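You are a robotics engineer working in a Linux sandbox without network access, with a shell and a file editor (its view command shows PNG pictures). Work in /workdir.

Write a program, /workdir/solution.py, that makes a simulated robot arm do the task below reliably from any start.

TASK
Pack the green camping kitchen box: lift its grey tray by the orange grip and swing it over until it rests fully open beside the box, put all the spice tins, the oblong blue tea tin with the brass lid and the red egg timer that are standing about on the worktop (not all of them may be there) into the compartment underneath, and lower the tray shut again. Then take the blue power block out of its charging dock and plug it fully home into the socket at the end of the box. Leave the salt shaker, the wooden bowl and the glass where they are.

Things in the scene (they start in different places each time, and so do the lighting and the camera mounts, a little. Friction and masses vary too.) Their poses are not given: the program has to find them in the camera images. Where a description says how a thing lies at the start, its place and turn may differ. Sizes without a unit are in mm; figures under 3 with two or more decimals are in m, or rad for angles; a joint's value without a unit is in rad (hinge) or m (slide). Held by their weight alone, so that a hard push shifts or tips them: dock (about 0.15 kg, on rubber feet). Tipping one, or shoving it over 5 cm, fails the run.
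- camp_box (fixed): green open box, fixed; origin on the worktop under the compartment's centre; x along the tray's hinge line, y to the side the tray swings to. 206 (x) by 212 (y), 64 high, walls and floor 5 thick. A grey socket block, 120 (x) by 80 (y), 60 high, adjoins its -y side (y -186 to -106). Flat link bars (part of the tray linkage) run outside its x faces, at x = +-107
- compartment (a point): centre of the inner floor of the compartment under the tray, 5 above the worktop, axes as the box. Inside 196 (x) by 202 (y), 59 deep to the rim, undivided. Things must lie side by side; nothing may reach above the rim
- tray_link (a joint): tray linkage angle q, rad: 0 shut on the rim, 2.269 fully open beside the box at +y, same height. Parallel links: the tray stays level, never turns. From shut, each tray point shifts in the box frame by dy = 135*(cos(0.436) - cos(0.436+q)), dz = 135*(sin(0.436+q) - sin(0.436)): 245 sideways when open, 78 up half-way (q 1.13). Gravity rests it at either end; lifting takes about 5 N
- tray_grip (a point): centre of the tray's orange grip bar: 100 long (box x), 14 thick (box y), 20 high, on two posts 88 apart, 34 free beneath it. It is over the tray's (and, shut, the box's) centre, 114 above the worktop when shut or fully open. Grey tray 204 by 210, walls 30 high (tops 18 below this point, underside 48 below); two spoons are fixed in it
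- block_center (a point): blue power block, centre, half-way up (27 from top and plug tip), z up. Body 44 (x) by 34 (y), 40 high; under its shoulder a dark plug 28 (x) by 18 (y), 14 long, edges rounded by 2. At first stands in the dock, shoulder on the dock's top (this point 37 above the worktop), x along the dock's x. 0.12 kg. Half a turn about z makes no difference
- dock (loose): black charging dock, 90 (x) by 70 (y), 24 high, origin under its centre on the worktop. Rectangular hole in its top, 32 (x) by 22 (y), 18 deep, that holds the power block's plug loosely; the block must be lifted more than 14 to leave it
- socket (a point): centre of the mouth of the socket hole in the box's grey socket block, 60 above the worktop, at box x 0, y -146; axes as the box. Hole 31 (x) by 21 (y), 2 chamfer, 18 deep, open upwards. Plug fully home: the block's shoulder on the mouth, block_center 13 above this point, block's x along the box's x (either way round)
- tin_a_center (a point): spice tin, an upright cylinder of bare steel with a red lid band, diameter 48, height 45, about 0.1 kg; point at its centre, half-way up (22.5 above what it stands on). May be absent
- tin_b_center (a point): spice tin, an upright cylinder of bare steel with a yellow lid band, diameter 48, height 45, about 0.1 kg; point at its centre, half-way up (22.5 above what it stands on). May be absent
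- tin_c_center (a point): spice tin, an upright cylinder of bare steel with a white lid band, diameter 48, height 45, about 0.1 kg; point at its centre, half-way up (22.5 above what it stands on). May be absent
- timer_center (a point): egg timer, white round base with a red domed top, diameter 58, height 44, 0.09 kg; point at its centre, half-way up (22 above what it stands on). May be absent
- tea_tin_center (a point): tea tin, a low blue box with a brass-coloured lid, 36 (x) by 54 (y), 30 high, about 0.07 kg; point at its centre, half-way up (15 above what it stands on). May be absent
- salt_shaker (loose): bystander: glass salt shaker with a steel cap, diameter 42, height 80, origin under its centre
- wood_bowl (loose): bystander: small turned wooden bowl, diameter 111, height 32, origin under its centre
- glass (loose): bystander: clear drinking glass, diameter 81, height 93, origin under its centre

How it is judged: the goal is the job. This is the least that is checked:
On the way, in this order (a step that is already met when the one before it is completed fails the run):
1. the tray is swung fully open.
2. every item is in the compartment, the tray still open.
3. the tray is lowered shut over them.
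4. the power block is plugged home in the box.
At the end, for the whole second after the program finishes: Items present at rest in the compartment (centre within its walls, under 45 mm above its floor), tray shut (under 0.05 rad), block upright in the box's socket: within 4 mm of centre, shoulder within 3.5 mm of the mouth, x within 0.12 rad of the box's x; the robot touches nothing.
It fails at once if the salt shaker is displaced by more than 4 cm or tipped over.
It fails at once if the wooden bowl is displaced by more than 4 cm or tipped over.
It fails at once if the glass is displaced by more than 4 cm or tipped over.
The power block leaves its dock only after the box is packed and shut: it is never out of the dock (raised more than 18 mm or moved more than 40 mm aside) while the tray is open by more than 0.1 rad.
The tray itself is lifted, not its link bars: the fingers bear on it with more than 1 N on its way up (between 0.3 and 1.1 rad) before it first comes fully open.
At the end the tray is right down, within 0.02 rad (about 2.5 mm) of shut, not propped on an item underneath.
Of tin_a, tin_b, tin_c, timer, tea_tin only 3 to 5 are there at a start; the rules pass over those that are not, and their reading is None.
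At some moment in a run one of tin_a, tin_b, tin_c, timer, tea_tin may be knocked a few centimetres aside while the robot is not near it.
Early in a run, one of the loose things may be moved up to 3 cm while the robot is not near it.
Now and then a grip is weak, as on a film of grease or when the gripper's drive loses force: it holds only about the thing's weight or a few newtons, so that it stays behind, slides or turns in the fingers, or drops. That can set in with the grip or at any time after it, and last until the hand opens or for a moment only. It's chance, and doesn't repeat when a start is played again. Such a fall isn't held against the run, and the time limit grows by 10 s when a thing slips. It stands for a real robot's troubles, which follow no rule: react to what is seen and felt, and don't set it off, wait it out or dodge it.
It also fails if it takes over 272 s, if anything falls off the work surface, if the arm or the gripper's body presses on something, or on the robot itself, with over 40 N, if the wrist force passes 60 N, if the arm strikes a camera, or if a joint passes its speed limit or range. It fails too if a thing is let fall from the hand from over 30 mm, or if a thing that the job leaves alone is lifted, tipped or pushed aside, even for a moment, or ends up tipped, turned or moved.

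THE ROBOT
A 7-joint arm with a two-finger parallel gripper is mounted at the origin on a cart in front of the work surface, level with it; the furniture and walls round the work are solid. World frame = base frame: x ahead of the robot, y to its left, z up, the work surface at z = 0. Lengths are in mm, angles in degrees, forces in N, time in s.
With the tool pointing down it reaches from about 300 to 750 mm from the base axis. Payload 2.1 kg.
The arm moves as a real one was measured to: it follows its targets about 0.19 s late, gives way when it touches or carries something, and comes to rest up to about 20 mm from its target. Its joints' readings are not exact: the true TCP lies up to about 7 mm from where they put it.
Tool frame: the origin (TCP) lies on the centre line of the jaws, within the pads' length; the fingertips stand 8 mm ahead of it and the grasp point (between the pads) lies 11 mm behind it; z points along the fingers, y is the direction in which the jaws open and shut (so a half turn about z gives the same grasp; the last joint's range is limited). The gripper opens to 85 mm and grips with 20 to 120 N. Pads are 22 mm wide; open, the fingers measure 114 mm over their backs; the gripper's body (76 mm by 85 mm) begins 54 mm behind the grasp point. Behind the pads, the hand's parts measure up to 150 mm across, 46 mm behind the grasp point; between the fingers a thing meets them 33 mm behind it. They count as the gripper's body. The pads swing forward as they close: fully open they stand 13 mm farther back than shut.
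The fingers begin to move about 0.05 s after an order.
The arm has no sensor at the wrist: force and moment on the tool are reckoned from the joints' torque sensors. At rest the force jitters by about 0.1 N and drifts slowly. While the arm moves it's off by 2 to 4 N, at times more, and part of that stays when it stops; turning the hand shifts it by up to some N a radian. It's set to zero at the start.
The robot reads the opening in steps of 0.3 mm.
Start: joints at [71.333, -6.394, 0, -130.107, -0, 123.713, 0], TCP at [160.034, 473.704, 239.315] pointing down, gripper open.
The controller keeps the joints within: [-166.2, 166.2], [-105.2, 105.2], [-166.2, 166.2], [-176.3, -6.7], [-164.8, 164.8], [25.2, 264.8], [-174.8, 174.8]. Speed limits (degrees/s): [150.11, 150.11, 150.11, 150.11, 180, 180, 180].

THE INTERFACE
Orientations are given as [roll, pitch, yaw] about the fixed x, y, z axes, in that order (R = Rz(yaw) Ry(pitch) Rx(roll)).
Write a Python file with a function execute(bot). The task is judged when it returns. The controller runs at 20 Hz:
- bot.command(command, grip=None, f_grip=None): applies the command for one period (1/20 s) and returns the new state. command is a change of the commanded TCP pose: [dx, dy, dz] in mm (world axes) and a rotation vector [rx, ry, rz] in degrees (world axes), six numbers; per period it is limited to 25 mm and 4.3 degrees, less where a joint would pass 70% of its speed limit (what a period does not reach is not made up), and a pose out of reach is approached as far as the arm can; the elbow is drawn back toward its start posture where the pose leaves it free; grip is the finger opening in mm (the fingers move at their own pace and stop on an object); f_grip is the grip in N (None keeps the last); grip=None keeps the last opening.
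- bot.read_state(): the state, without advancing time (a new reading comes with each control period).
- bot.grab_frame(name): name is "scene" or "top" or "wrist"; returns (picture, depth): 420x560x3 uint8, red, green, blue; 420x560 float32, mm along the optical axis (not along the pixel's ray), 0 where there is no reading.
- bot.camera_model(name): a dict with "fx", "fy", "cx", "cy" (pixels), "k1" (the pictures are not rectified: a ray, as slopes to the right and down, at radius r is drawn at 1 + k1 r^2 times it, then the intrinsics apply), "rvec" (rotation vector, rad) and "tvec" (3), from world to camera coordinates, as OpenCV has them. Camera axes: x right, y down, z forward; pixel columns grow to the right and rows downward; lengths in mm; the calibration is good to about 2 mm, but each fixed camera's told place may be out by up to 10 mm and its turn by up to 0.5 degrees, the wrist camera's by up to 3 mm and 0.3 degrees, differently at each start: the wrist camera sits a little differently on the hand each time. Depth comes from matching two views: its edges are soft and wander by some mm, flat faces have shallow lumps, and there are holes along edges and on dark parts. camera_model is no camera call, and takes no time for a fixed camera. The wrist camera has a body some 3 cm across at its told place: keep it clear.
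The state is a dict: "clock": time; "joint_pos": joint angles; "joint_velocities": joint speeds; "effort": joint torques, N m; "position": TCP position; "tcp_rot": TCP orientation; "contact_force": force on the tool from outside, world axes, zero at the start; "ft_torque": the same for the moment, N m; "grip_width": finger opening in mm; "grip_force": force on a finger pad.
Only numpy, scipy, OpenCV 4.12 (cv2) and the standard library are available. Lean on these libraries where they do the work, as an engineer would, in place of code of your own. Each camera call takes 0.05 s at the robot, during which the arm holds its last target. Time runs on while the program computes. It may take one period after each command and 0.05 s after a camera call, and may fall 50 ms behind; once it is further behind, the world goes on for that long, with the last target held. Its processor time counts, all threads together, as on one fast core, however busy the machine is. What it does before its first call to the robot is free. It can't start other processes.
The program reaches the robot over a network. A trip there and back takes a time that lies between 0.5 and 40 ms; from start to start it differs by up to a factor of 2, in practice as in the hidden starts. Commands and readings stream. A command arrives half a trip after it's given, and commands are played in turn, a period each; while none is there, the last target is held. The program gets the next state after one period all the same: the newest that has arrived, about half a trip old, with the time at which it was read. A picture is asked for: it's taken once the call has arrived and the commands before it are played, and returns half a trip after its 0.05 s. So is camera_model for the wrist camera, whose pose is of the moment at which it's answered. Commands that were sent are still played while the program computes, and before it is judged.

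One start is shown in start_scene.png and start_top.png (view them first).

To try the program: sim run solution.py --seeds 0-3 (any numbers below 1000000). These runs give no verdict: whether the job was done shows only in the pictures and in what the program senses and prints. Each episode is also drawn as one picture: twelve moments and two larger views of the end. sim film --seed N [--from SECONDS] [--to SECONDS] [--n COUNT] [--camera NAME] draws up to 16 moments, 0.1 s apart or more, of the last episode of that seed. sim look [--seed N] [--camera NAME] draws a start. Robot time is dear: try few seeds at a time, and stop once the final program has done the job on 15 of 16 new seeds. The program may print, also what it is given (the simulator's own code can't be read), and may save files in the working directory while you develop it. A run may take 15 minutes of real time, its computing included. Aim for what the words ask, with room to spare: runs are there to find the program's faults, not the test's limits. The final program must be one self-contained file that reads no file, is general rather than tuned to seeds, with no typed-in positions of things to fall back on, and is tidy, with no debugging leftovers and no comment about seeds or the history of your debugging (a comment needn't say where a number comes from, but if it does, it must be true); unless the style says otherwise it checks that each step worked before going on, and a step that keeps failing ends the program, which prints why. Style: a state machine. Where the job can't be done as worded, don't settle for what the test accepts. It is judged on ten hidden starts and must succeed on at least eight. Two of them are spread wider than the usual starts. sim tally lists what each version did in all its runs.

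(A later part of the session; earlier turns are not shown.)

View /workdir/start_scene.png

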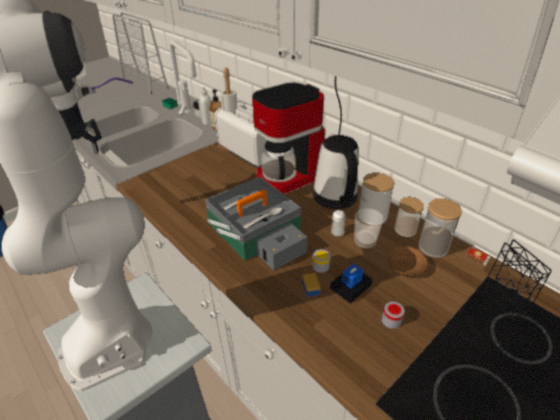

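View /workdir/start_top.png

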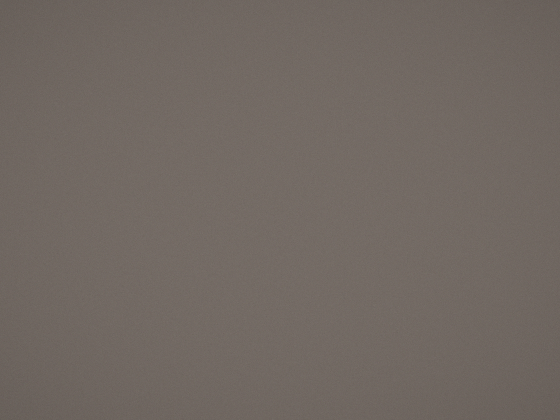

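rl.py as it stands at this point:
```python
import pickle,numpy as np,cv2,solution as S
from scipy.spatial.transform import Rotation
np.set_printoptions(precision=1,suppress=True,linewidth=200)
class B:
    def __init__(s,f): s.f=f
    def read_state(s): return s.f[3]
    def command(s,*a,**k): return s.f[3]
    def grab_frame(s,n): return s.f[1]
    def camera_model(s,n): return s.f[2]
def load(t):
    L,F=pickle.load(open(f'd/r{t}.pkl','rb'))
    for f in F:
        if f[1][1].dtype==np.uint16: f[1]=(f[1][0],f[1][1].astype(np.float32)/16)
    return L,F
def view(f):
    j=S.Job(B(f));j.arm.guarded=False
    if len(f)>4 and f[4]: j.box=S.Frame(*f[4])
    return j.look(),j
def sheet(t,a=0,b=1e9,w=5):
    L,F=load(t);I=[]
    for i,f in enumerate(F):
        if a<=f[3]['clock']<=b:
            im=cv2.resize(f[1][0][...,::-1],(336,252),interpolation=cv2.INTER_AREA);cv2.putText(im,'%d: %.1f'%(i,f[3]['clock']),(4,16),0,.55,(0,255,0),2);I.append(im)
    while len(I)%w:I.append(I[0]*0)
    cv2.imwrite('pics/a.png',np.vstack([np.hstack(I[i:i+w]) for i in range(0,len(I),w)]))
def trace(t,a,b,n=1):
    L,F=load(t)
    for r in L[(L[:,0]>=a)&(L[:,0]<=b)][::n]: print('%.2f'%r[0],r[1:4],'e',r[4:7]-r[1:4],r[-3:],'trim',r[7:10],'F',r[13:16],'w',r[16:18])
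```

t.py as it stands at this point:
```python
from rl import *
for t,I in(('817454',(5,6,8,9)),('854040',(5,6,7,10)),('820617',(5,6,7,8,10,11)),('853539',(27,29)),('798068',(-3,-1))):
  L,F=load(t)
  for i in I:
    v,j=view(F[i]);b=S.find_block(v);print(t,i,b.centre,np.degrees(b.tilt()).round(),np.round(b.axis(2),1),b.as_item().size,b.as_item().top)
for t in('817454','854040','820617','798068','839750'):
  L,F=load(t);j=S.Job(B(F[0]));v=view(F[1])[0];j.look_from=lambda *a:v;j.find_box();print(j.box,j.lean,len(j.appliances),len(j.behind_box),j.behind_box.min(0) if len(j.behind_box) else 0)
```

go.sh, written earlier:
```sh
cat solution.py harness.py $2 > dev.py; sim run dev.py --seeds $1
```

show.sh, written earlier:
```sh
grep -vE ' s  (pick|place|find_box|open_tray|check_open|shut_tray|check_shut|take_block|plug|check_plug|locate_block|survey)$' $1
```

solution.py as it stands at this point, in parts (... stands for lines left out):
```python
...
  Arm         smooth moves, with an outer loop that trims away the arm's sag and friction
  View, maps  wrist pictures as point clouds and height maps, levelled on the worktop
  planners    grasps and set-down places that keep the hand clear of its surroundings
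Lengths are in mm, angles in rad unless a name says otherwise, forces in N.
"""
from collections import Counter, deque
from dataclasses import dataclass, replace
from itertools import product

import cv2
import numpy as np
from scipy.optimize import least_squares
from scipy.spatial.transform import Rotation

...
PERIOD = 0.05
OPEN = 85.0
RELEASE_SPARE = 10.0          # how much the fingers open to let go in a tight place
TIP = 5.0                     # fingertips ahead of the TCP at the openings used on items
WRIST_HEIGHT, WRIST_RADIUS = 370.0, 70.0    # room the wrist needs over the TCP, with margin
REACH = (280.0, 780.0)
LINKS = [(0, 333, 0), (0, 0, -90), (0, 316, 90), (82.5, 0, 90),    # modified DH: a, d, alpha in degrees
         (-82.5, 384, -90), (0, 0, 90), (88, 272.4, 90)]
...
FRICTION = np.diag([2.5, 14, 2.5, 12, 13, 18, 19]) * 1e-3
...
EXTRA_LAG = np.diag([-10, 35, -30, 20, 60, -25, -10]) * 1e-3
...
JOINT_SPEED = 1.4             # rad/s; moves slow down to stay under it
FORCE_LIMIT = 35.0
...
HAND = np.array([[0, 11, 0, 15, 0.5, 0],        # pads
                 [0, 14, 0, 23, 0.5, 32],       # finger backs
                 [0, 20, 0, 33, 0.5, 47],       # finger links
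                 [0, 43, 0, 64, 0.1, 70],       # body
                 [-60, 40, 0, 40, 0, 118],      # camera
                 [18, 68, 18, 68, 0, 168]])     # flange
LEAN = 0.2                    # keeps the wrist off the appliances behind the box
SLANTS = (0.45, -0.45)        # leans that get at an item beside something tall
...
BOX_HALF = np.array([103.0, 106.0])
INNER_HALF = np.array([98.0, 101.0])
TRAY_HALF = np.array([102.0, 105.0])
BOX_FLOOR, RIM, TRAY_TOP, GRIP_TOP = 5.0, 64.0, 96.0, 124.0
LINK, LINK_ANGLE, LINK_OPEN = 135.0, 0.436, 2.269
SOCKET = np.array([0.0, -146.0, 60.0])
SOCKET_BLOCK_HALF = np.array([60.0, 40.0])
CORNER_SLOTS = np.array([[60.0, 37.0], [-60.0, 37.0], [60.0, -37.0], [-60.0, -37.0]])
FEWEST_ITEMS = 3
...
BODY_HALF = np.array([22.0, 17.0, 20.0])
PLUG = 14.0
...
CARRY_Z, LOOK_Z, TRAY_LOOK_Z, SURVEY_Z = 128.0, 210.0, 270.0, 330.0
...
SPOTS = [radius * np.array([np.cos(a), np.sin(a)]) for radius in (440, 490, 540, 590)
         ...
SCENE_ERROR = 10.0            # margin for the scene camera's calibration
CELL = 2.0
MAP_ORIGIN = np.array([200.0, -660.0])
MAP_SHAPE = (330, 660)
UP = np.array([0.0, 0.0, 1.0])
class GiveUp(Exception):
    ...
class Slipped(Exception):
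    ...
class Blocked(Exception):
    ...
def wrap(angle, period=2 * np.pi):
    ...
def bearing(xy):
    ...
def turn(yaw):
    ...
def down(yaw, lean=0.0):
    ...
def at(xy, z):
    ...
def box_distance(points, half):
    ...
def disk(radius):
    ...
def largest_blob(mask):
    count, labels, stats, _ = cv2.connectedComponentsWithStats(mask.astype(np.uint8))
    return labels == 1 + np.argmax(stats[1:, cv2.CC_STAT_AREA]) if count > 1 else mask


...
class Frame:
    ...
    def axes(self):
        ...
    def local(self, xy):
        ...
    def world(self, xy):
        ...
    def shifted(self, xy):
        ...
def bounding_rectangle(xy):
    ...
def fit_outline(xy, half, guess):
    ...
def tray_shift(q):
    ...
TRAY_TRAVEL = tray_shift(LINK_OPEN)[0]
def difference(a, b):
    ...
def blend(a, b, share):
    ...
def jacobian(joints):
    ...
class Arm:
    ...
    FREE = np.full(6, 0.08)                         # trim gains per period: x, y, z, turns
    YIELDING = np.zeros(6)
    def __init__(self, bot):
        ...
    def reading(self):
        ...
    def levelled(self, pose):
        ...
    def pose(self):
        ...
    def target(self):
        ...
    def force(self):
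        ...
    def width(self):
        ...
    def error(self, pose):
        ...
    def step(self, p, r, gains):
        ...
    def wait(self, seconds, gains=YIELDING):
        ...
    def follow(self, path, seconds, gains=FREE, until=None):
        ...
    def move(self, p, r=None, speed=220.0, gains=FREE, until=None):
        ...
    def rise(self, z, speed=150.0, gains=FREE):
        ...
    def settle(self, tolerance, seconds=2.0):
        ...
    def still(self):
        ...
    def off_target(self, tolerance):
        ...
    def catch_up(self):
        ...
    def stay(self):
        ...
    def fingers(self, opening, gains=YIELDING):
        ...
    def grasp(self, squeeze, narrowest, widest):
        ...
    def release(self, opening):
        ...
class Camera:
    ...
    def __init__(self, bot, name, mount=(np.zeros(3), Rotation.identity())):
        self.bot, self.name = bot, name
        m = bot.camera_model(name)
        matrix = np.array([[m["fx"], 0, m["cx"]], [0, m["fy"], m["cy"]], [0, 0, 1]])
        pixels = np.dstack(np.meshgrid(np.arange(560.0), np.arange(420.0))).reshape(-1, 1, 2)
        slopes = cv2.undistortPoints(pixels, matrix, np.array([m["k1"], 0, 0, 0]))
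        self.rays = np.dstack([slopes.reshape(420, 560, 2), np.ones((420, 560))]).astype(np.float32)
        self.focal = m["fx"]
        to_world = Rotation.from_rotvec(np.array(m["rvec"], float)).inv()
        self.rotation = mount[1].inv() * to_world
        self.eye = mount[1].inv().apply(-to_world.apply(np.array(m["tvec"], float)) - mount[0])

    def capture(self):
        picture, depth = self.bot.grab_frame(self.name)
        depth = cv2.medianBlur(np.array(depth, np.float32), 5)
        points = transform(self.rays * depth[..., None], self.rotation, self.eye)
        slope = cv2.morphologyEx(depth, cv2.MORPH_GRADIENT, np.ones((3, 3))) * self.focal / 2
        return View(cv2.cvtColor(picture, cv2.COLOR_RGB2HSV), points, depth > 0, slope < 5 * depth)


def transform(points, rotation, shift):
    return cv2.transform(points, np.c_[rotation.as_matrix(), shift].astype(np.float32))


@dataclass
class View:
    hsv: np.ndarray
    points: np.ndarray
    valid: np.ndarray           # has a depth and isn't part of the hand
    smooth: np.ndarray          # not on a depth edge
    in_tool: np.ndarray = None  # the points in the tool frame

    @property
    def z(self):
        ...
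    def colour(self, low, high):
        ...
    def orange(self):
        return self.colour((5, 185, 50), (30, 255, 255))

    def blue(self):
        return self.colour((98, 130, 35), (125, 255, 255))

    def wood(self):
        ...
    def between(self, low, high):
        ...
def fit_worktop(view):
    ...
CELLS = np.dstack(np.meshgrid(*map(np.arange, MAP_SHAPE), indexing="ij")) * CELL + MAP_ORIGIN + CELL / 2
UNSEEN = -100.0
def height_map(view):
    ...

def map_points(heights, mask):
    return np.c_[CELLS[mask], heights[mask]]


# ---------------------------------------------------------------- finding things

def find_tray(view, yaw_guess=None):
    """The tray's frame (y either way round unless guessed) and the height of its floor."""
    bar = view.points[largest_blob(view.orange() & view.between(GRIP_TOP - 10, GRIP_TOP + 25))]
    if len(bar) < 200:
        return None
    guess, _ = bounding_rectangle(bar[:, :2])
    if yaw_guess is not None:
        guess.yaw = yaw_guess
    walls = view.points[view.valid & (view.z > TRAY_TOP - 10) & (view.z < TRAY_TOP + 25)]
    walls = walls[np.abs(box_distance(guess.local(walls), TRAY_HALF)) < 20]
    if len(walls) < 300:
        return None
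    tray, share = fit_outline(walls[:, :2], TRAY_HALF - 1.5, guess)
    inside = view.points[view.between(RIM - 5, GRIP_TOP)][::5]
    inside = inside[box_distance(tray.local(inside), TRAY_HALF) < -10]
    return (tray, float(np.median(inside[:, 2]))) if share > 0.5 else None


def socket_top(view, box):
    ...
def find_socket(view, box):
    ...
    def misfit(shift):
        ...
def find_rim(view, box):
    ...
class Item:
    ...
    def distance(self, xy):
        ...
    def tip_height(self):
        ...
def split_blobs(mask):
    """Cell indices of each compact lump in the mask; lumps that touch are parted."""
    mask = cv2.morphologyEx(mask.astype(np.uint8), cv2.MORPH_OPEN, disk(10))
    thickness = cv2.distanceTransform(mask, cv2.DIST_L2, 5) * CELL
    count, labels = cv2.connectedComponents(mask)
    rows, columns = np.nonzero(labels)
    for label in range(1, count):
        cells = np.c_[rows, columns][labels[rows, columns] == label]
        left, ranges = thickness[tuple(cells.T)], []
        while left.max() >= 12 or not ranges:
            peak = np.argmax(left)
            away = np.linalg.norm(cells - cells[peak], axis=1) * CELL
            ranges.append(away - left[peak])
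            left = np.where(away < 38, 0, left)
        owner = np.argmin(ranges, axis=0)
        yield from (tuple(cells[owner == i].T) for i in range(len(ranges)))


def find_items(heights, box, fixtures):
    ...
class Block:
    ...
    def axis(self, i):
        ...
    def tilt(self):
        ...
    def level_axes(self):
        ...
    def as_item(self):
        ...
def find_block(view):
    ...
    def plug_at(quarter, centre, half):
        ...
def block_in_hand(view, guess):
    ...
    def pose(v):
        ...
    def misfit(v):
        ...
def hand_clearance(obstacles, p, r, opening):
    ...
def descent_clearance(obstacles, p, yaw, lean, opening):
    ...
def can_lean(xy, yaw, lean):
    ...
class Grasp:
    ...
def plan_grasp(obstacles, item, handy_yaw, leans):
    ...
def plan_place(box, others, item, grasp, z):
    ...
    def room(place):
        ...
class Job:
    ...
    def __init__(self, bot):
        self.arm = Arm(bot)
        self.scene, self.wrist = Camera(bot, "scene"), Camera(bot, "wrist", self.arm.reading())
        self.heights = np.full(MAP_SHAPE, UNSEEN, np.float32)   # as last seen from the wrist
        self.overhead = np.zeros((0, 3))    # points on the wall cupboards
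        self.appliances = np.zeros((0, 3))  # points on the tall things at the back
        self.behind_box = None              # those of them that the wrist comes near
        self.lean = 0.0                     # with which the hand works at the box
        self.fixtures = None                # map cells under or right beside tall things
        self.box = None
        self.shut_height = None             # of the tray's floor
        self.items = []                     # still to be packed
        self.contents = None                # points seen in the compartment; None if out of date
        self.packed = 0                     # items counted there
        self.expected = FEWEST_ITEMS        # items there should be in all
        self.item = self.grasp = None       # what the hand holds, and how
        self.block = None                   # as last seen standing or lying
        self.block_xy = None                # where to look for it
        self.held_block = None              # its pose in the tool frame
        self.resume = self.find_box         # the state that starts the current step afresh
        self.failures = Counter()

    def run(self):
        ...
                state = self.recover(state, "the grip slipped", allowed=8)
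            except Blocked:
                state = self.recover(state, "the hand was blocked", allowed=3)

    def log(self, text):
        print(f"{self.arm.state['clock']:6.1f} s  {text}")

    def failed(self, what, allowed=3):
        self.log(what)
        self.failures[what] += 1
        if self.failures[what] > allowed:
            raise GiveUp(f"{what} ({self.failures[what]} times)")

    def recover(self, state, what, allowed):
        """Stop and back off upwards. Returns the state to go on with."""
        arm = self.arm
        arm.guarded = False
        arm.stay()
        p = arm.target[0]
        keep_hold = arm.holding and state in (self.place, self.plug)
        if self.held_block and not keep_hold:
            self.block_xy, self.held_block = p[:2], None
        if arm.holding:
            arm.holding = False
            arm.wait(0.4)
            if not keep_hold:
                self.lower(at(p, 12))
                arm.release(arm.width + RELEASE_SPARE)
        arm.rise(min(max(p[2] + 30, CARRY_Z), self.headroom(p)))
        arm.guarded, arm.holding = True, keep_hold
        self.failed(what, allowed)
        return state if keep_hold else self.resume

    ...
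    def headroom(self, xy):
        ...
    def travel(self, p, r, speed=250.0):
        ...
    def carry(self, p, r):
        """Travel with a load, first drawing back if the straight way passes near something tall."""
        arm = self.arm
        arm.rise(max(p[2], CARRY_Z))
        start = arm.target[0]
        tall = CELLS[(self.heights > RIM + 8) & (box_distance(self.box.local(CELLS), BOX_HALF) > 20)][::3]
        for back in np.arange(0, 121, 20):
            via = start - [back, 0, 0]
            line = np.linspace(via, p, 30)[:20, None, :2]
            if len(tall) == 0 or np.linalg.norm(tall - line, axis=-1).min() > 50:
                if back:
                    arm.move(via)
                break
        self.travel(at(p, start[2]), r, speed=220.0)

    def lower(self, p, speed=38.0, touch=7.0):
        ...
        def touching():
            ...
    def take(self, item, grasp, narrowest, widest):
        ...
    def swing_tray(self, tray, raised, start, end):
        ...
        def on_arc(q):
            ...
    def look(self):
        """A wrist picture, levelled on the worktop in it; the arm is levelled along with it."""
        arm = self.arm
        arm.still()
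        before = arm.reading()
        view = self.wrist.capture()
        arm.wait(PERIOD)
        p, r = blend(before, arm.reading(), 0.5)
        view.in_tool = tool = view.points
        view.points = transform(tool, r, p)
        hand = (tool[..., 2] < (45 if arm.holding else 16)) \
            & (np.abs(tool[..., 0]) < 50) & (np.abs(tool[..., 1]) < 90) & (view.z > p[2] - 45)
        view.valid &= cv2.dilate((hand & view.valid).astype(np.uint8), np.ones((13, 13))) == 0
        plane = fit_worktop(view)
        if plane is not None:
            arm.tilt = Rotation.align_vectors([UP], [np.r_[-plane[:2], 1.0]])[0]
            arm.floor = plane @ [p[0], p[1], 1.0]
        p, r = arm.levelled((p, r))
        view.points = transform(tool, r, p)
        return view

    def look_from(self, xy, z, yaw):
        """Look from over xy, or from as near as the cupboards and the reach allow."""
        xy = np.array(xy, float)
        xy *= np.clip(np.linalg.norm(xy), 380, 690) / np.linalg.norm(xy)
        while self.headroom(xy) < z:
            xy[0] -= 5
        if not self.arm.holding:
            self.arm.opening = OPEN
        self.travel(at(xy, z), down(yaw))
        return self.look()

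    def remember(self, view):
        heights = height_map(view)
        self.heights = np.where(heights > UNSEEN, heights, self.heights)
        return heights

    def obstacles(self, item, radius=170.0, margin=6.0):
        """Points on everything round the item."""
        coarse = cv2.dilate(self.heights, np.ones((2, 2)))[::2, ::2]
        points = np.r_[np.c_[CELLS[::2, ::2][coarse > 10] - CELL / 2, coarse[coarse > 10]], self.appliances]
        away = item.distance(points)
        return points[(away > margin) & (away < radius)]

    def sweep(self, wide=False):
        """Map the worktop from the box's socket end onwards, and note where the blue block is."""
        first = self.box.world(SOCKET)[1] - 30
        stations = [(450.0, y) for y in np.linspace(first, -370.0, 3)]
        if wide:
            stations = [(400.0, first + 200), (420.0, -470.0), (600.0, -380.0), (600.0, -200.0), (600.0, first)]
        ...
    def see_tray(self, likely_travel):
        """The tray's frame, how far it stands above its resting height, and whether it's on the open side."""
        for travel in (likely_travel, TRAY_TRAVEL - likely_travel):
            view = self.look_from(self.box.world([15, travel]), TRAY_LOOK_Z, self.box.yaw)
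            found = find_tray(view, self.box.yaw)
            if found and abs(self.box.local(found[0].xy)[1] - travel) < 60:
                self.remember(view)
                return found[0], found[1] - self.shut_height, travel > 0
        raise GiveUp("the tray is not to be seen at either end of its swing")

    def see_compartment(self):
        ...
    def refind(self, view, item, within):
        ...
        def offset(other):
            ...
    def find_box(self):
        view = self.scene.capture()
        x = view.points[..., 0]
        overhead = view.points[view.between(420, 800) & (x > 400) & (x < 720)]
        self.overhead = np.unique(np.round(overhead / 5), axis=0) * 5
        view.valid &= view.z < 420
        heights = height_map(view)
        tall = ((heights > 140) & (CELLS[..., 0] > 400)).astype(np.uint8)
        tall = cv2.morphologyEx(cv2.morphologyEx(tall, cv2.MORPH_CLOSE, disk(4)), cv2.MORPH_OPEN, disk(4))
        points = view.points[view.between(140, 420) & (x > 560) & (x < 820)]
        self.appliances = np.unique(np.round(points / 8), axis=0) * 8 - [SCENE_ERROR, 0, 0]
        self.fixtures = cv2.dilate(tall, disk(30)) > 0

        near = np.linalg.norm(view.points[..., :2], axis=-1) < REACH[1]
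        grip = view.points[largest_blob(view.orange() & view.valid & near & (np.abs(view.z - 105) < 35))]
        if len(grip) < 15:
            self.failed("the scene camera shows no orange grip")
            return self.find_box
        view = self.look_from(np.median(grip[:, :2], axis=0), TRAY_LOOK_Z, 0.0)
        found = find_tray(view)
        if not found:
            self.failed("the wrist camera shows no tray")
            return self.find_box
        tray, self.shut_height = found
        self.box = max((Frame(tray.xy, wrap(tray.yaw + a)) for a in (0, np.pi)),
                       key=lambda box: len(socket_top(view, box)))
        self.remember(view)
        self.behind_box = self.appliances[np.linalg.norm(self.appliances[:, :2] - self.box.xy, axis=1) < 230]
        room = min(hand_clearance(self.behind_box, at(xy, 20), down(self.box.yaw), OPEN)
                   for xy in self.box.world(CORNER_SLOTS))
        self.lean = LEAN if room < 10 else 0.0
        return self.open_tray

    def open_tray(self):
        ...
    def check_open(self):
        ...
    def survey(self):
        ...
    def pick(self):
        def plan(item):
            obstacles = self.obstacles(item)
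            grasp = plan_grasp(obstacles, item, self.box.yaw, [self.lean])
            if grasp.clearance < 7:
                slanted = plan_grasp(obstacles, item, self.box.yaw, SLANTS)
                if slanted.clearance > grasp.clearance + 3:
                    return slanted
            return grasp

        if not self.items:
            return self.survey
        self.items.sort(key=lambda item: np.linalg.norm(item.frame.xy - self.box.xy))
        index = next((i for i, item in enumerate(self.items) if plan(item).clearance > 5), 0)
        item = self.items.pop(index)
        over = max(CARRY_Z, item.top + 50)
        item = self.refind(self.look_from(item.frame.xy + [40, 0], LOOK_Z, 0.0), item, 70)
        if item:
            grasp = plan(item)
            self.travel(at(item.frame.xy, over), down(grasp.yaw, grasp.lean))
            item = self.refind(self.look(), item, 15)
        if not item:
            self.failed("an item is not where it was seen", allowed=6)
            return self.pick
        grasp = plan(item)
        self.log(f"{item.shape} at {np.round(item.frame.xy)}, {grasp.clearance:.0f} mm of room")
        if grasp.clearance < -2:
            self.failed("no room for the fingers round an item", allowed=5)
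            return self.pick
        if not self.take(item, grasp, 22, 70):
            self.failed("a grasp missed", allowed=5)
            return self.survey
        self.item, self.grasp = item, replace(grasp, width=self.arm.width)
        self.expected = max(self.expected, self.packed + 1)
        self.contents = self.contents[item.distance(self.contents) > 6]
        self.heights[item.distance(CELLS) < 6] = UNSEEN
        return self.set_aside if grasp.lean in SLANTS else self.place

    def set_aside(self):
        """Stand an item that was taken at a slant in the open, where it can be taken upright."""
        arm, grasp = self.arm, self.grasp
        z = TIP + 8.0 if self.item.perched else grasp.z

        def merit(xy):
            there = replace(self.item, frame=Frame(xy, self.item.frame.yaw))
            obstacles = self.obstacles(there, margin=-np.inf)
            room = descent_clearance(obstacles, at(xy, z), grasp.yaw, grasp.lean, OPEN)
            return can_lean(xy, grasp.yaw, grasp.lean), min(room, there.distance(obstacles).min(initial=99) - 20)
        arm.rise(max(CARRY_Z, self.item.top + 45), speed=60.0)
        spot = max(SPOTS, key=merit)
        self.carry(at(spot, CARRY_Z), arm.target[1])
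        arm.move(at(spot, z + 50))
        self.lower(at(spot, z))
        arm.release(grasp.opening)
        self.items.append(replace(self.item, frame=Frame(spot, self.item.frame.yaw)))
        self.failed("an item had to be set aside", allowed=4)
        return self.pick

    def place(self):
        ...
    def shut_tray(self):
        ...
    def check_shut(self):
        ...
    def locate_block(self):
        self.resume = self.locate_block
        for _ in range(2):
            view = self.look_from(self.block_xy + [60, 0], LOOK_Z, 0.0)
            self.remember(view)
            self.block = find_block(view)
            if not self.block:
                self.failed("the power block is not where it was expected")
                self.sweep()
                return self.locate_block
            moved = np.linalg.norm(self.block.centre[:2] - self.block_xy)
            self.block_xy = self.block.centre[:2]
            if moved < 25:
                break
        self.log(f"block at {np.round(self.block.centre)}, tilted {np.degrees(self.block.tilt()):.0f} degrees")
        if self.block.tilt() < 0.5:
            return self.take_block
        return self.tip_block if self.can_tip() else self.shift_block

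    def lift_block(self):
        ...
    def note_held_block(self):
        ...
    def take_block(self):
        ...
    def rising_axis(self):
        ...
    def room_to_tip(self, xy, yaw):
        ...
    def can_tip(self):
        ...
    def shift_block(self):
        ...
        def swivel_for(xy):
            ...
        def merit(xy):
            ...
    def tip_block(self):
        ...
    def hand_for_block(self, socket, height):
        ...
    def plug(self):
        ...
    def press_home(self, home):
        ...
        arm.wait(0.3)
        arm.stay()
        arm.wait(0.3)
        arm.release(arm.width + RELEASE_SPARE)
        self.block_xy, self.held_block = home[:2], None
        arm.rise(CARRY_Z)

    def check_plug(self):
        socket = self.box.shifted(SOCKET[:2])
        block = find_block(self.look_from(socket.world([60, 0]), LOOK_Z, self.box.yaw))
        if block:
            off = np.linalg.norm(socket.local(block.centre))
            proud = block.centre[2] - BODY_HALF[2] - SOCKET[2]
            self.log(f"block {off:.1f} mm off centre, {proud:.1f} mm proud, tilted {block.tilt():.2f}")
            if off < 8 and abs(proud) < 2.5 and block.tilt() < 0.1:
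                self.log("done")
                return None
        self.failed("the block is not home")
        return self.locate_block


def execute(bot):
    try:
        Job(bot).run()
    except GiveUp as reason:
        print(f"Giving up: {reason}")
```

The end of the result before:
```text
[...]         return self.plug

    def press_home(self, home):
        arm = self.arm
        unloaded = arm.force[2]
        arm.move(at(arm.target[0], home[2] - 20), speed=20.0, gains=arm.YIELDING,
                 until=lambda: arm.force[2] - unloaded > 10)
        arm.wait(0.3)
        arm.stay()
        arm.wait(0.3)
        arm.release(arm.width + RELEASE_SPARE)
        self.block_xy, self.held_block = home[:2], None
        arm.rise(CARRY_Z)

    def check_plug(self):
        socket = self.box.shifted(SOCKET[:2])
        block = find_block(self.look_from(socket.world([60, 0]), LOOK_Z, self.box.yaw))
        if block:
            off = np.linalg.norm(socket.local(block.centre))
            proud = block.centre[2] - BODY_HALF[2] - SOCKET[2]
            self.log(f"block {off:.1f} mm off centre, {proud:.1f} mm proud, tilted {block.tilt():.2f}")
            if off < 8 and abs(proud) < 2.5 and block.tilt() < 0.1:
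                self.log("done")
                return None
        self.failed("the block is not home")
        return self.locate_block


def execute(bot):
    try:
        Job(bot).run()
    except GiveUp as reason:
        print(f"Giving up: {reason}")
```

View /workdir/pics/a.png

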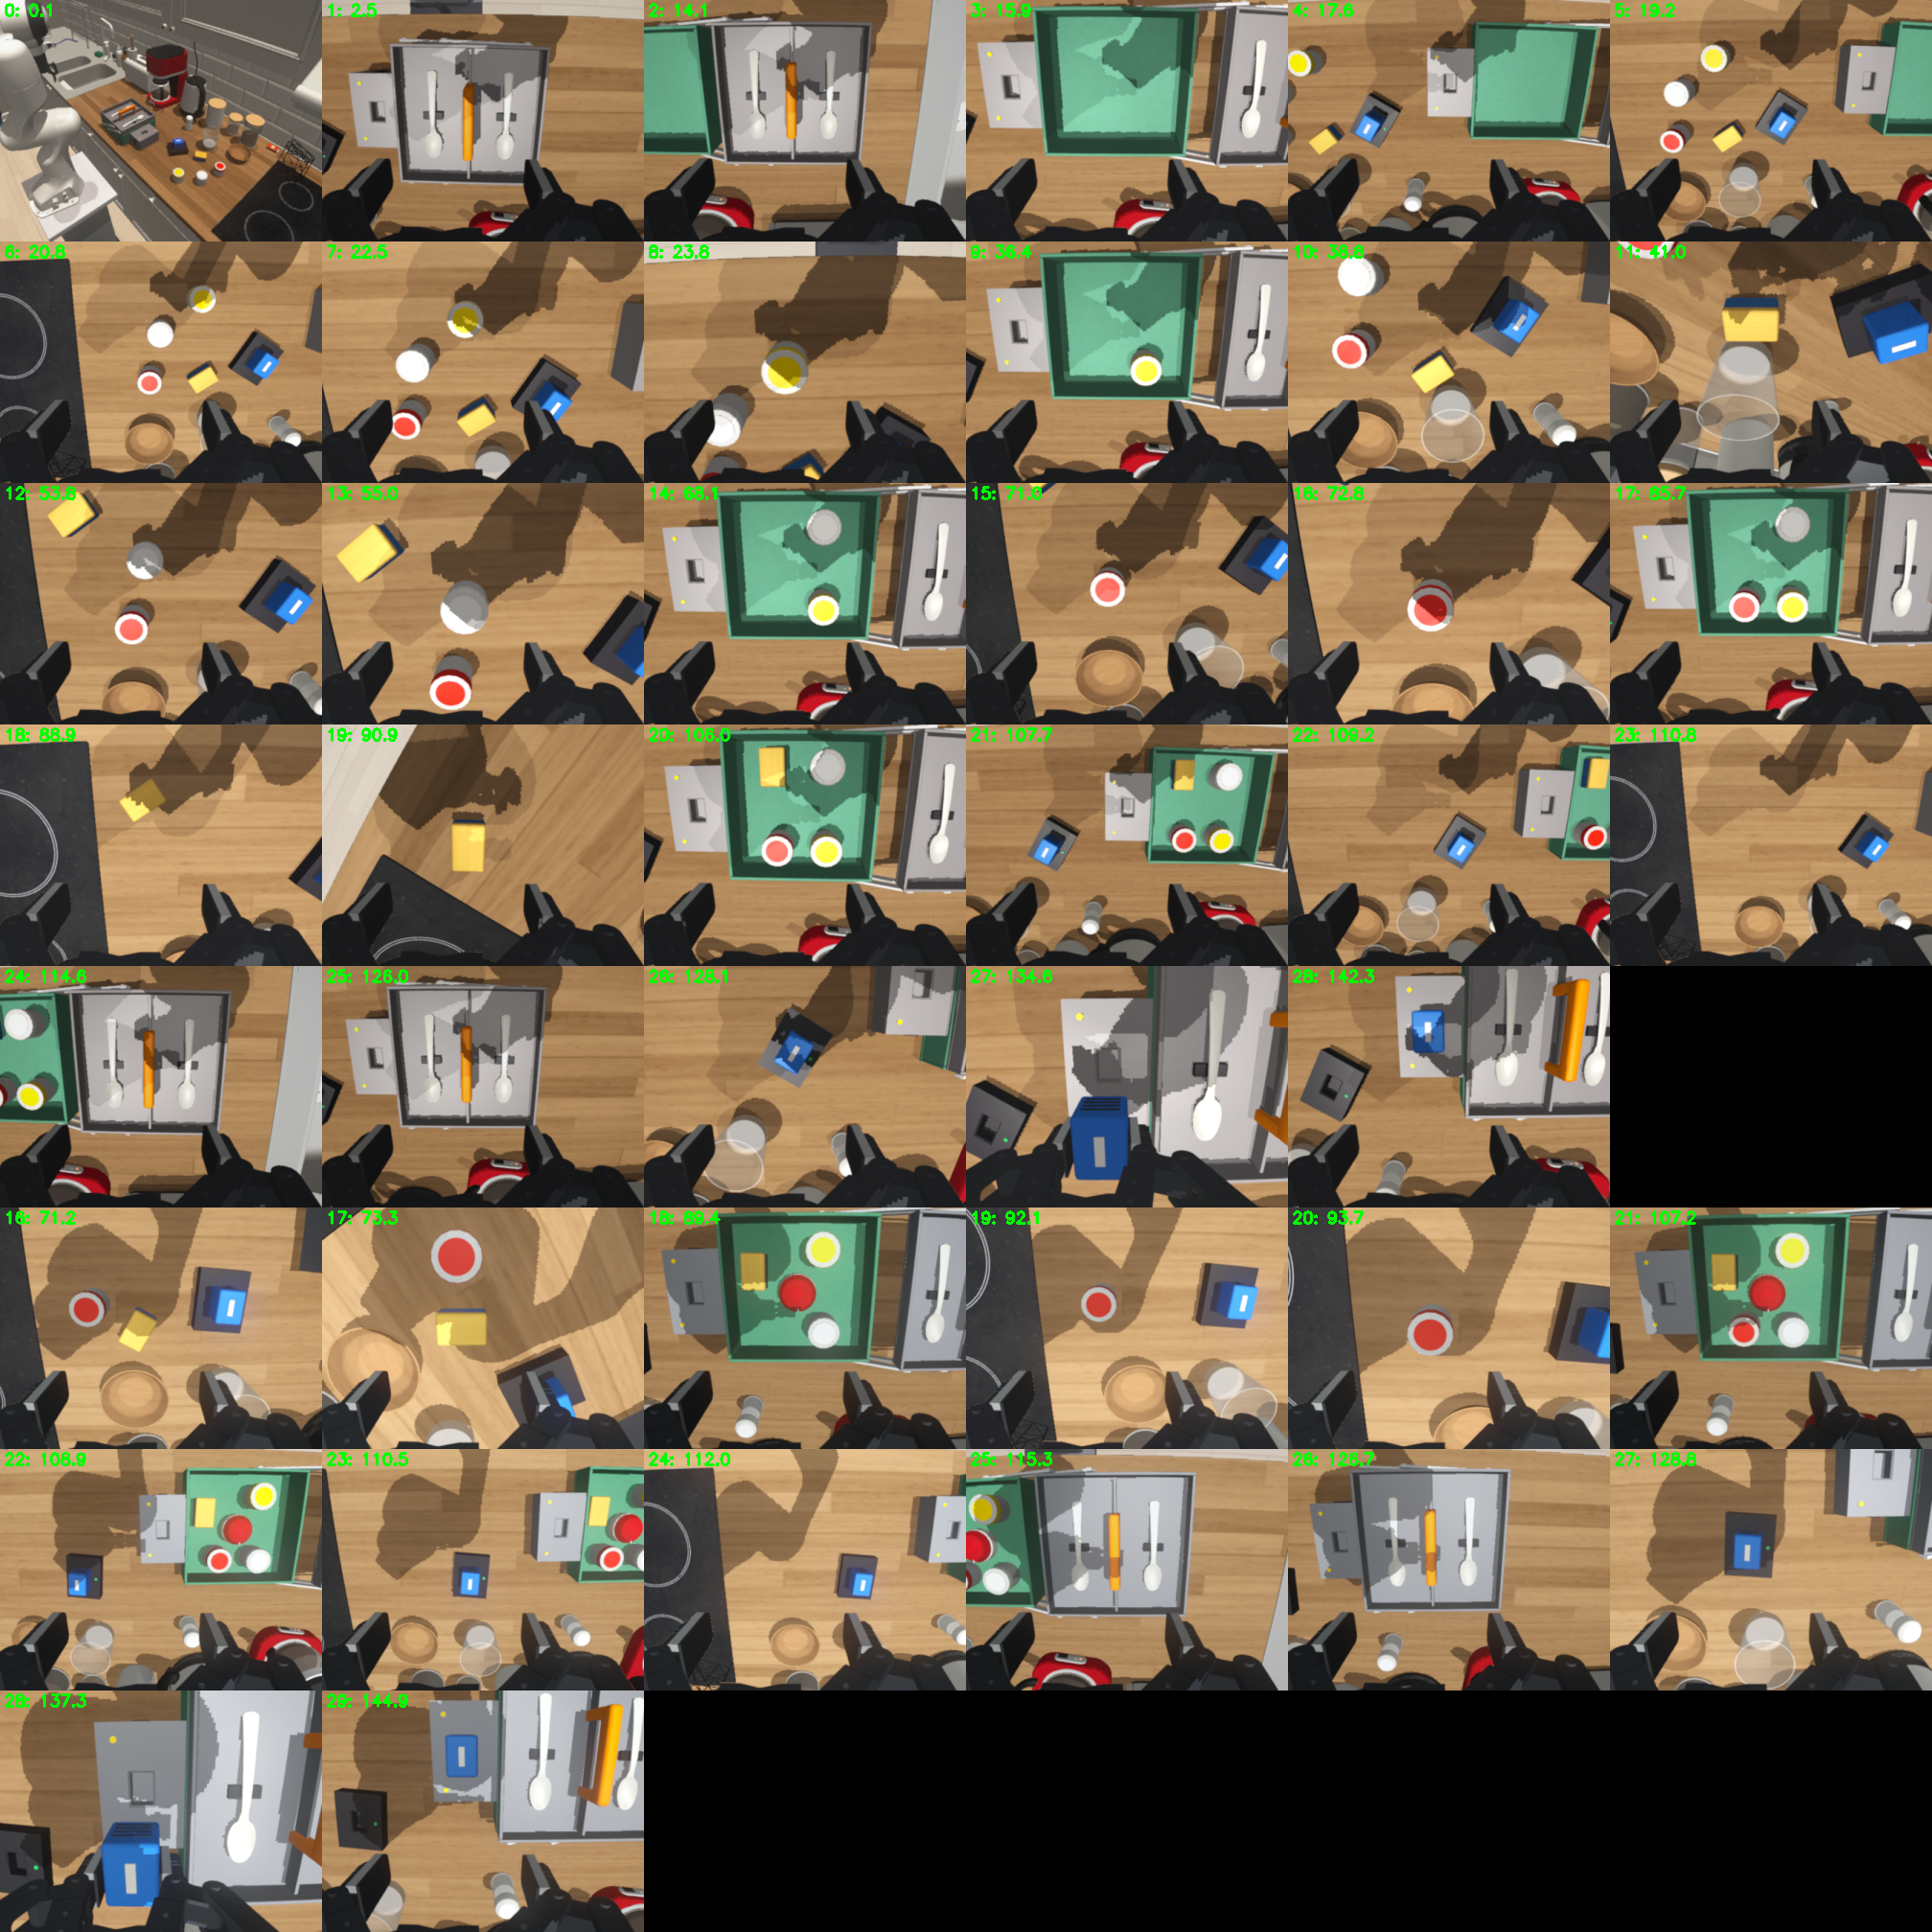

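```bash
cd /workdir; python3 - <<'E'
s=open('solution.py').read()
def R(a,b):
    global s
    assert s.count(a)==1,a
    s=s.replace(a,b)
def B(a,b,new):
    global s
    i=s.index(a);j=s.index(b,i);s=s[:i]+new+s[j:]
R("""        matrix = np.array([[m["fx"], 0, m["cx"]], [0, m["fy"], m["cy"]], [0, 0, 1]])
""","""        self.matrix = np.array([[m["fx"], 0, m["cx"]], [0, m["fy"], m["cy"]], [0, 0, 1]])
        self.distortion = np.array([m["k1"], 0, 0, 0])
""")
R('cv2.undistortPoints(pixels, matrix, np.array([m["k1"], 0, 0, 0]))',"cv2.undistortPoints(pixels, self.matrix, self.distortion)")
R('        self.focal = m["fx"]\n',"")
R("* self.focal / 2","* self.matrix[0, 0] / 2")
R("points, depth > 0, slope < 5 * depth)\n",'''depth, points, depth > 0, slope < 5 * depth)

    def sees_through(self, view, points):
        """Which of the points the view shows to lie in empty space."""
        local = self.rotation.inv().apply(points - self.eye)
        pixels = cv2.projectPoints(local, np.zeros(3), np.zeros(3), self.matrix, self.distortion)[0][:, 0]
        framed = np.all((pixels >= 0) & (pixels < [560, 420]), axis=1) \\
            & (np.linalg.norm(local[:, :2], axis=1) < local[:, 2])
        u, v = (pixels * framed[:, None]).astype(int).T
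        return framed & view.valid[v, u] & (view.depth[v, u] > local[:, 2] + 10)
''')
R("    hsv: np.ndarray\n","    hsv: np.ndarray\n    depth: np.ndarray\n")
R("# the points in the tool frame\n","# the points in the tool frame\n    tool: tuple = None          # the tool's pose when the picture was taken\n")
R("        p, r = arm.levelled((p, r))\n","        view.tool = p, r = arm.levelled((p, r))\n")
B("    def remember(self","    def obstacles",'''    def remember(self, view):
        """Add the view to the map. A tall thing stays on it until its top is seen to be gone."""
        heights = height_map(view)
        fresh = heights > UNSEEN
        sunk = fresh & (self.heights > RIM + 6) & (heights < self.heights - 10) \\
            & (box_distance(self.box.local(CELLS), BOX_HALF) > 20)
        if sunk.any():
            p, r = view.tool
            fresh[sunk] = self.wrist.sees_through(view, r.inv().apply(map_points(self.heights, sunk) - p))
        self.heights = np.where(fresh, heights, self.heights)
        return heights

''')
B("def find_tray","    walls = view",'''def find_tray(view, near, yaw_guess=None):
    """The frame (y either way round unless guessed) and floor height of the tray whose grip is at `near`."""
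    raised = view.between(GRIP_TOP - 10, GRIP_TOP + 25) & (np.linalg.norm(view.points[..., :2] - near, axis=-1) < 90)
    bar = view.points[largest_blob(raised)]
    if len(bar) < 400:
        return None
    guess, _ = bounding_rectangle(bar[:, :2])
    if yaw_guess is not None:
        guess.yaw = yaw_guess
''')
R("""            found = find_tray(view, self.box.yaw)
            if found and abs(self.box.local(found[0].xy)[1] - travel) < 60:
""","""            found = find_tray(view, self.box.world([0, travel]), self.box.yaw)
            if found:
""")
R("""        view = self.look_from(np.median(grip[:, :2], axis=0), TRAY_LOOK_Z, 0.0)
        found = find_tray(view)
""","""        xy = np.median(grip[:, :2], axis=0)
        view = self.look_from(xy, TRAY_LOOK_Z, 0.0)
        found = find_tray(view, xy)
""")
R("(5, 185, 50)","(6, 150, 40)");R("(98, 130, 35)","(98, 115, 35)")
R("""        while self.headroom(xy) < z:
            xy[0] -= 5
""","""        retreats = (xy + step * np.array(way) for step in count(0.0, 8.0)
                    for way in ([-1, 0], [0, 1], [-0.7, 0.7]))
        xy = next(there for there in retreats if self.headroom(there) >= z)
""")
R("import product","import count, product")
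s=s.replace("count, labels, stats, _ =","blobs, labels, stats, _ =").replace("if count > 1 else","if blobs > 1 else").replace("count, labels = cv2","blobs, labels = cv2").replace("range(1, count)","range(1, blobs)")
R("if grasp.clearance < -2:","if grasp.clearance < 0:")
R("""        arm.rise(max(CARRY_Z, self.item.top + 45), speed=60.0)
""","""        arm.move(arm.target[0] - arm.target[1].apply([0, 0, 20]), speed=30.0)
        arm.rise(max(CARRY_Z, self.item.top + 45), speed=60.0)
""")
R("""            via = start - [back, 0, 0]
""","""            via = start - [back, 0, 0]
            if back and np.linalg.norm(via[:2]) < 420:
                break
""")
R("""        if self.block.tilt() < 0.5:
""","""        if self.is_home(self.block):
            return self.check_plug
        if self.block.tilt() < 0.5:
""")
B("    def check_plug","\n\ndef execute",'''    def is_home(self, block):
        """Upright, over the socket, and with its shoulder down on the mouth: so the plug is in the hole."""
        aside = np.linalg.norm(self.box.local(block.centre) - SOCKET[:2])
        proud = block.centre[2] - BODY_HALF[2] - SOCKET[2]
        return aside < 8 and abs(proud) < 2.0 and block.tilt() < 0.1

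    def check_plug(self):
        block = find_block(self.look_from(self.box.world(SOCKET[:2] + [60, 0]), LOOK_Z, self.box.yaw))
        if block and self.is_home(block):
            self.log(f"done: {self.packed} items packed, tray shut, "
                     f"block's shoulder {block.centre[2] - BODY_HALF[2] - SOCKET[2]:+.1f} mm from the mouth")
            return None
        self.failed("the block is not home")
        return self.locate_block
''')
s=s.replace("self.failed(","self.setback(").replace("def failed(self, what, allowed=3):\n",'def setback(self, what, allowed=3):\n        """Report a setback, and give up once it has come more often than allowed."""\n').replace("self.failures","self.setbacks")
open('solution.py','w').write(s)
E
cat > x4.py <<'E'
class JOB(Job):
    def __init__(s,b):
        Job.__init__(s,b);a=s.arm;st=a.step;s.done=set();s.cur='';s.t0=None
        def step(p,r,g):
            st(p,r,g)
            key=None
            if a.holding:
                l=s.box.local(p)
                if s.cur=='open_tray' and l[1]>60: key='o'
                if s.cur=='shut_tray' and l[1]<190: key='s'
                if s.cur=='place' and s.packed==0 and l[1]>-215 and p[2]>120: key='a'
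                if s.cur=='place' and s.packed==1 and l[1]>-108 and p[2]>120: key='b'
                if s.cur=='plug' and l[1]>-200: key='p'
            if key and key not in s.done: s.done.add(key);print('DROP',key);a.opening=a.width+8;s.t0=a.state['clock']
            if s.t0 and a.state['clock']>s.t0+.35: s.t0=None;a.opening=0.
        a.step=step
    def log(s,t):
        if ' ' not in t: s.cur=t
        Job.log(s,t)
E
cat > t.py <<'E'
from rl import *
for t in('829877','838954','795384'):
  L,F=load(t);j=S.Job(B(F[0]));v=view(F[1])[0];j.look_from=lambda *a:v;j.wrist=view(F[1])[1].wrist;j.find_box();print(j.box,j.lean)
  for i in range(2,13):
    v,k=view(F[i]);j.remember(v);m=(j.heights>75)&(S.CELLS[...,1]<-120)&(S.CELLS[...,0]<740)&(S.CELLS[...,1]>-320);print(i,m.sum(),S.CELLS[m].min(0) if m.any() else 0,len(S.find_items(j.heights,j.box,j.fixtures)),end=' | ')
  print()
E
python3 t.py; time sh go.sh 40-42 x4.py > o40.txt; sh show.sh o40.txt
```

```text
Frame(xy=array([432.1, 157.3]), yaw=np.float64(-0.011020247158064045)) 0.0
2 0 0 7 | 3 0 0 0 | 4 0 0 2 | 5 419 [ 611. -273.] 4 | 6 401 [ 611. -269.] 4 | 7 404 [ 609. -269.] 4 | 8 404 [ 609. -269.] 4 | 9 404 [ 609. -269.] 4 | 10 588 [ 609. -269.] 4 | 11 827 [ 607. -271.] 4 | 12 827 [ 607. -271.] 3 | 
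Frame(xy=array([425.4,  73.7]), yaw=np.float64(0.0224764902829917)) 0.0
2 0 0 6 | 3 0 0 0 | 4 439 [ 637. -261.] 4 | 5 555 [ 635. -259.] 5 | 6 555 [ 635. -259.] 5 | 7 555 [ 635. -259.] 5 | 8 555 [ 635. -259.] 5 | 9 555 [ 635. -259.] 5 | 10 555 [ 635. -259.] 4 | 11 555 [ 635. -259.] 4 | 12 555 [ 635. -259.] 4 | 
Frame(xy=array([503.2, 208.5]), yaw=np.float64(0.09388852743371601)) 0.2
2 0 0 7 | 3 0 0 0 | 4 0 0 0 | 5 415 [ 627. -227.] 5 | 6 451 [ 623. -227.] 5 | 7 451 [ 623. -225.] 5 | 8 447 [ 623. -225.] 5 | 9 447 [ 623. -225.] 5 | 10 446 [ 623. -225.] 5 | 11 537 [ 623. -227.] 5 | 12 543 [ 623. -227.] 5 | 
seed 40: ran (235.67 s, 2.05 s of it while the program computed)
  peaks (forces smoothed over 0.04 s; joint_speed as a share of its limit): {'wrist_N': 14.95, 'joint_speed': 0.57}
  printed:
    DROP o
      21.7 s  0 packed, to pack: ['tin', 'timer', 'tin', 'oblong']
      25.1 s  tin at [ 462. -129.], 49 mm of room
      30.0 s  to [60. 37.] in the compartment, 4 mm of room
    DROP a
      31.8 s  the grip slipped
      38.3 s  0 packed, to pack: ['timer', 'tin', 'timer', 'oblong']
      42.9 s  timer at [520. -92.], 17 mm of room
      48.5 s  to [0. 0.] in the compartment, 34 mm of room
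      61.5 s  timer at [ 501. -333.], 19 mm of room
      66.2 s  to [63. 27.] in the compartment, 6 mm of room
    DROP b
      69.3 s  the grip slipped
      75.8 s  1 packed, to pack: ['tin', 'oblong', 'timer']
      79.8 s  timer at [533.  51.], 8 mm of room
      84.9 s  to [ 63. -27.] in the compartment, 6 mm of room
      98.0 s  tin at [ 536. -379.], 17 mm of room
     103.1 s  to [60. 40.] in the compartment, 3 mm of room
     117.5 s  oblong at [ 557. -448.], 64 mm of room
     122.4 s  to [-60.  37.] in the compartment, 8 mm of room
     136.8 s  4 packed, to pack: []
    DROP s
     152.5 s  tray 0.0 mm above shut
     154.7 s  block at [ 576. -175.   44.], tilted 1 degrees
     154.7 s  15 mm of room round the block
    DROP p
     162.0 s  the grip slipped
     165.2 s  block at [ 601. -105.   20.], tilted 179 degrees
     165.2 s  shift_block
     165.2 s  the fallen block needs shifting
     165.2 s  -2 mm of room round the block
     179.1 s  block at [ 388. -448.   20.], tilted 179 degrees
     179.1 s  tip_block
     179.1 s  the fallen block needs tipping
     198.0 s  block at [ 381. -457.   17.], tilted 90 degrees
     198.0 s  tip_block
     198.0 s  the fallen block needs tipping
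     216.3 s  block at [ 371. -464.   34.], tilted 0 degrees
     216.3 s  inf mm of room round the block
     234.2 s  done: 4 items packed, tray shut, block's shoulder -0.3 mm from the mouth
    tag 847172 box Frame(xy=array([498.73674845, 173.19462389]), yaw=np.float64(-0.1009899346673131))
seed 41: ran (146.29 s, 1.08 s of it while the program computed)
  peaks (forces smoothed over 0.04 s; joint_speed as a share of its limit): {'wrist_N': 11.28, 'joint_speed': 0.48}
  printed:
    DROP o
      21.5 s  0 packed, to pack: ['tin', 'oblong', 'oblong', 'timer']
      24.7 s  oblong at [534. -82.], 44 mm of room
      29.2 s  to [60. 37.] in the compartment, 9 mm of room
    DROP a
      31.1 s  the grip slipped
      37.7 s  0 packed, to pack: ['tin', 'tin', 'oblong', 'timer']
      41.6 s  oblong at [521.  52.], 13 mm of room
      46.2 s  to [57. 34.] in the compartment, 3 mm of room
      58.6 s  tin at [ 508. -381.], 16 mm of room
      63.5 s  to [-60.  37.] in the compartment, 8 mm of room
    DROP b
      66.8 s  the grip slipped
      73.5 s  1 packed, to pack: ['tin', 'timer', 'oblong']
      77.5 s  timer at [379. 134.], 21 mm of room
      80.7 s  to [0. 0.] in the compartment, 11 mm of room
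      91.7 s  tin at [ 442. -443.], 75 mm of room
      96.7 s  to [-60.  37.] in the compartment, 8 mm of room
     111.4 s  timer at [ 558. -446.], 47 mm of room
     117.1 s  to [-18. -63.] in the compartment, 9 mm of room
     122.7 s  an item met something on its way down
     125.5 s  to [-18. -63.] in the compartment, 9 mm of room
     130.1 s  an item met something on its way down
     133.0 s  to [-18. -63.] in the compartment, 9 mm of room
     137.5 s  an item met something on its way down
     140.3 s  to [-18. -63.] in the compartment, 9 mm of room
     145.0 s  an item met something on its way down
    Giving up: an item met something on its way down (4 times)
    tag 836509 box Frame(xy=array([421.91199975, 259.27510236]), yaw=np.float64(0.06768655374353783))
seed 42: ran (223.97 s, 1.39 s of it while the program computed)
  peaks (forces smoothed over 0.04 s; joint_speed as a share of its limit): {'wrist_N': 11.14, 'joint_speed': 0.63}
  printed:
    DROP o
      21.4 s  0 packed, to pack: ['timer', 'tin', 'tin', 'tin', 'oblong']
      24.6 s  tin at [ 448. -163.], 20 mm of room
      29.4 s  to [60. 37.] in the compartment, 8 mm of room
    DROP a
      31.0 s  the grip slipped
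      37.0 s  0 packed, to pack: ['timer', 'oblong', 'tin', 'tin', 'oblong']
      40.2 s  oblong at [ 397. -124.], 6 mm of room
      44.0 s  to [60. 34.] in the compartment, 6 mm of room
      56.0 s  timer at [ 324. -322.], 25 mm of room
      60.4 s  to [0. 0.] in the compartment, 9 mm of room
    DROP b
      63.0 s  the grip slipped
      69.0 s  1 packed, to pack: ['tin', 'tin', 'oblong', 'timer']
      73.0 s  timer at [443. -21.], 18 mm of room
      76.3 s  to [0. 0.] in the compartment, 12 mm of room
      87.5 s  oblong at [ 586. -355.], 41 mm of room
      93.5 s  to [-60.  34.] in the compartment, 3 mm of room
     107.3 s  tin at [ 458. -397.], 16 mm of room
     112.6 s  to [ 60. -40.] in the compartment, 6 mm of room
     125.8 s  tin at [ 567. -494.], 57 mm of room
     131.8 s  to [-36. -63.] in the compartment, 8 mm of room
     145.7 s  5 packed, to pack: []
    DROP s
     161.1 s  tray 0.0 mm above shut
     163.4 s  block at [ 453. -288.   44.], tilted 0 degrees
     163.4 s  14 mm of room round the block
    DROP p
     171.6 s  the grip slipped
     174.4 s  block at [ 497. -189.   17.], tilted 90 degrees
     174.4 s  shift_block
     174.4 s  the fallen block needs shifting
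     174.4 s  15 mm of room round the block
     187.8 s  block at [ 386. -449.   17.], tilted 90 degrees
     187.8 s  tip_block
     187.8 s  the fallen block needs tipping
     204.7 s  block at [ 392. -449.   34.], tilted 1 degrees
     204.7 s  87 mm of room round the block
     222.6 s  done: 5 items packed, tray shut, block's shoulder -0.4 mm from the mouth
    tag 785975 box Frame(xy=array([480.62927831,  91.75021897]), yaw=np.float64(0.040857742806220745))
seed 40 drawn, picture: /workdir/pics/film_29_40.png
seed 41 drawn, picture: /workdir/pics/film_29_41.png
seed 42 drawn, picture: /workdir/pics/film_29_42.png
3 run

real	7m49.839s
user	0m0.065s
sys	0m0.001s
```

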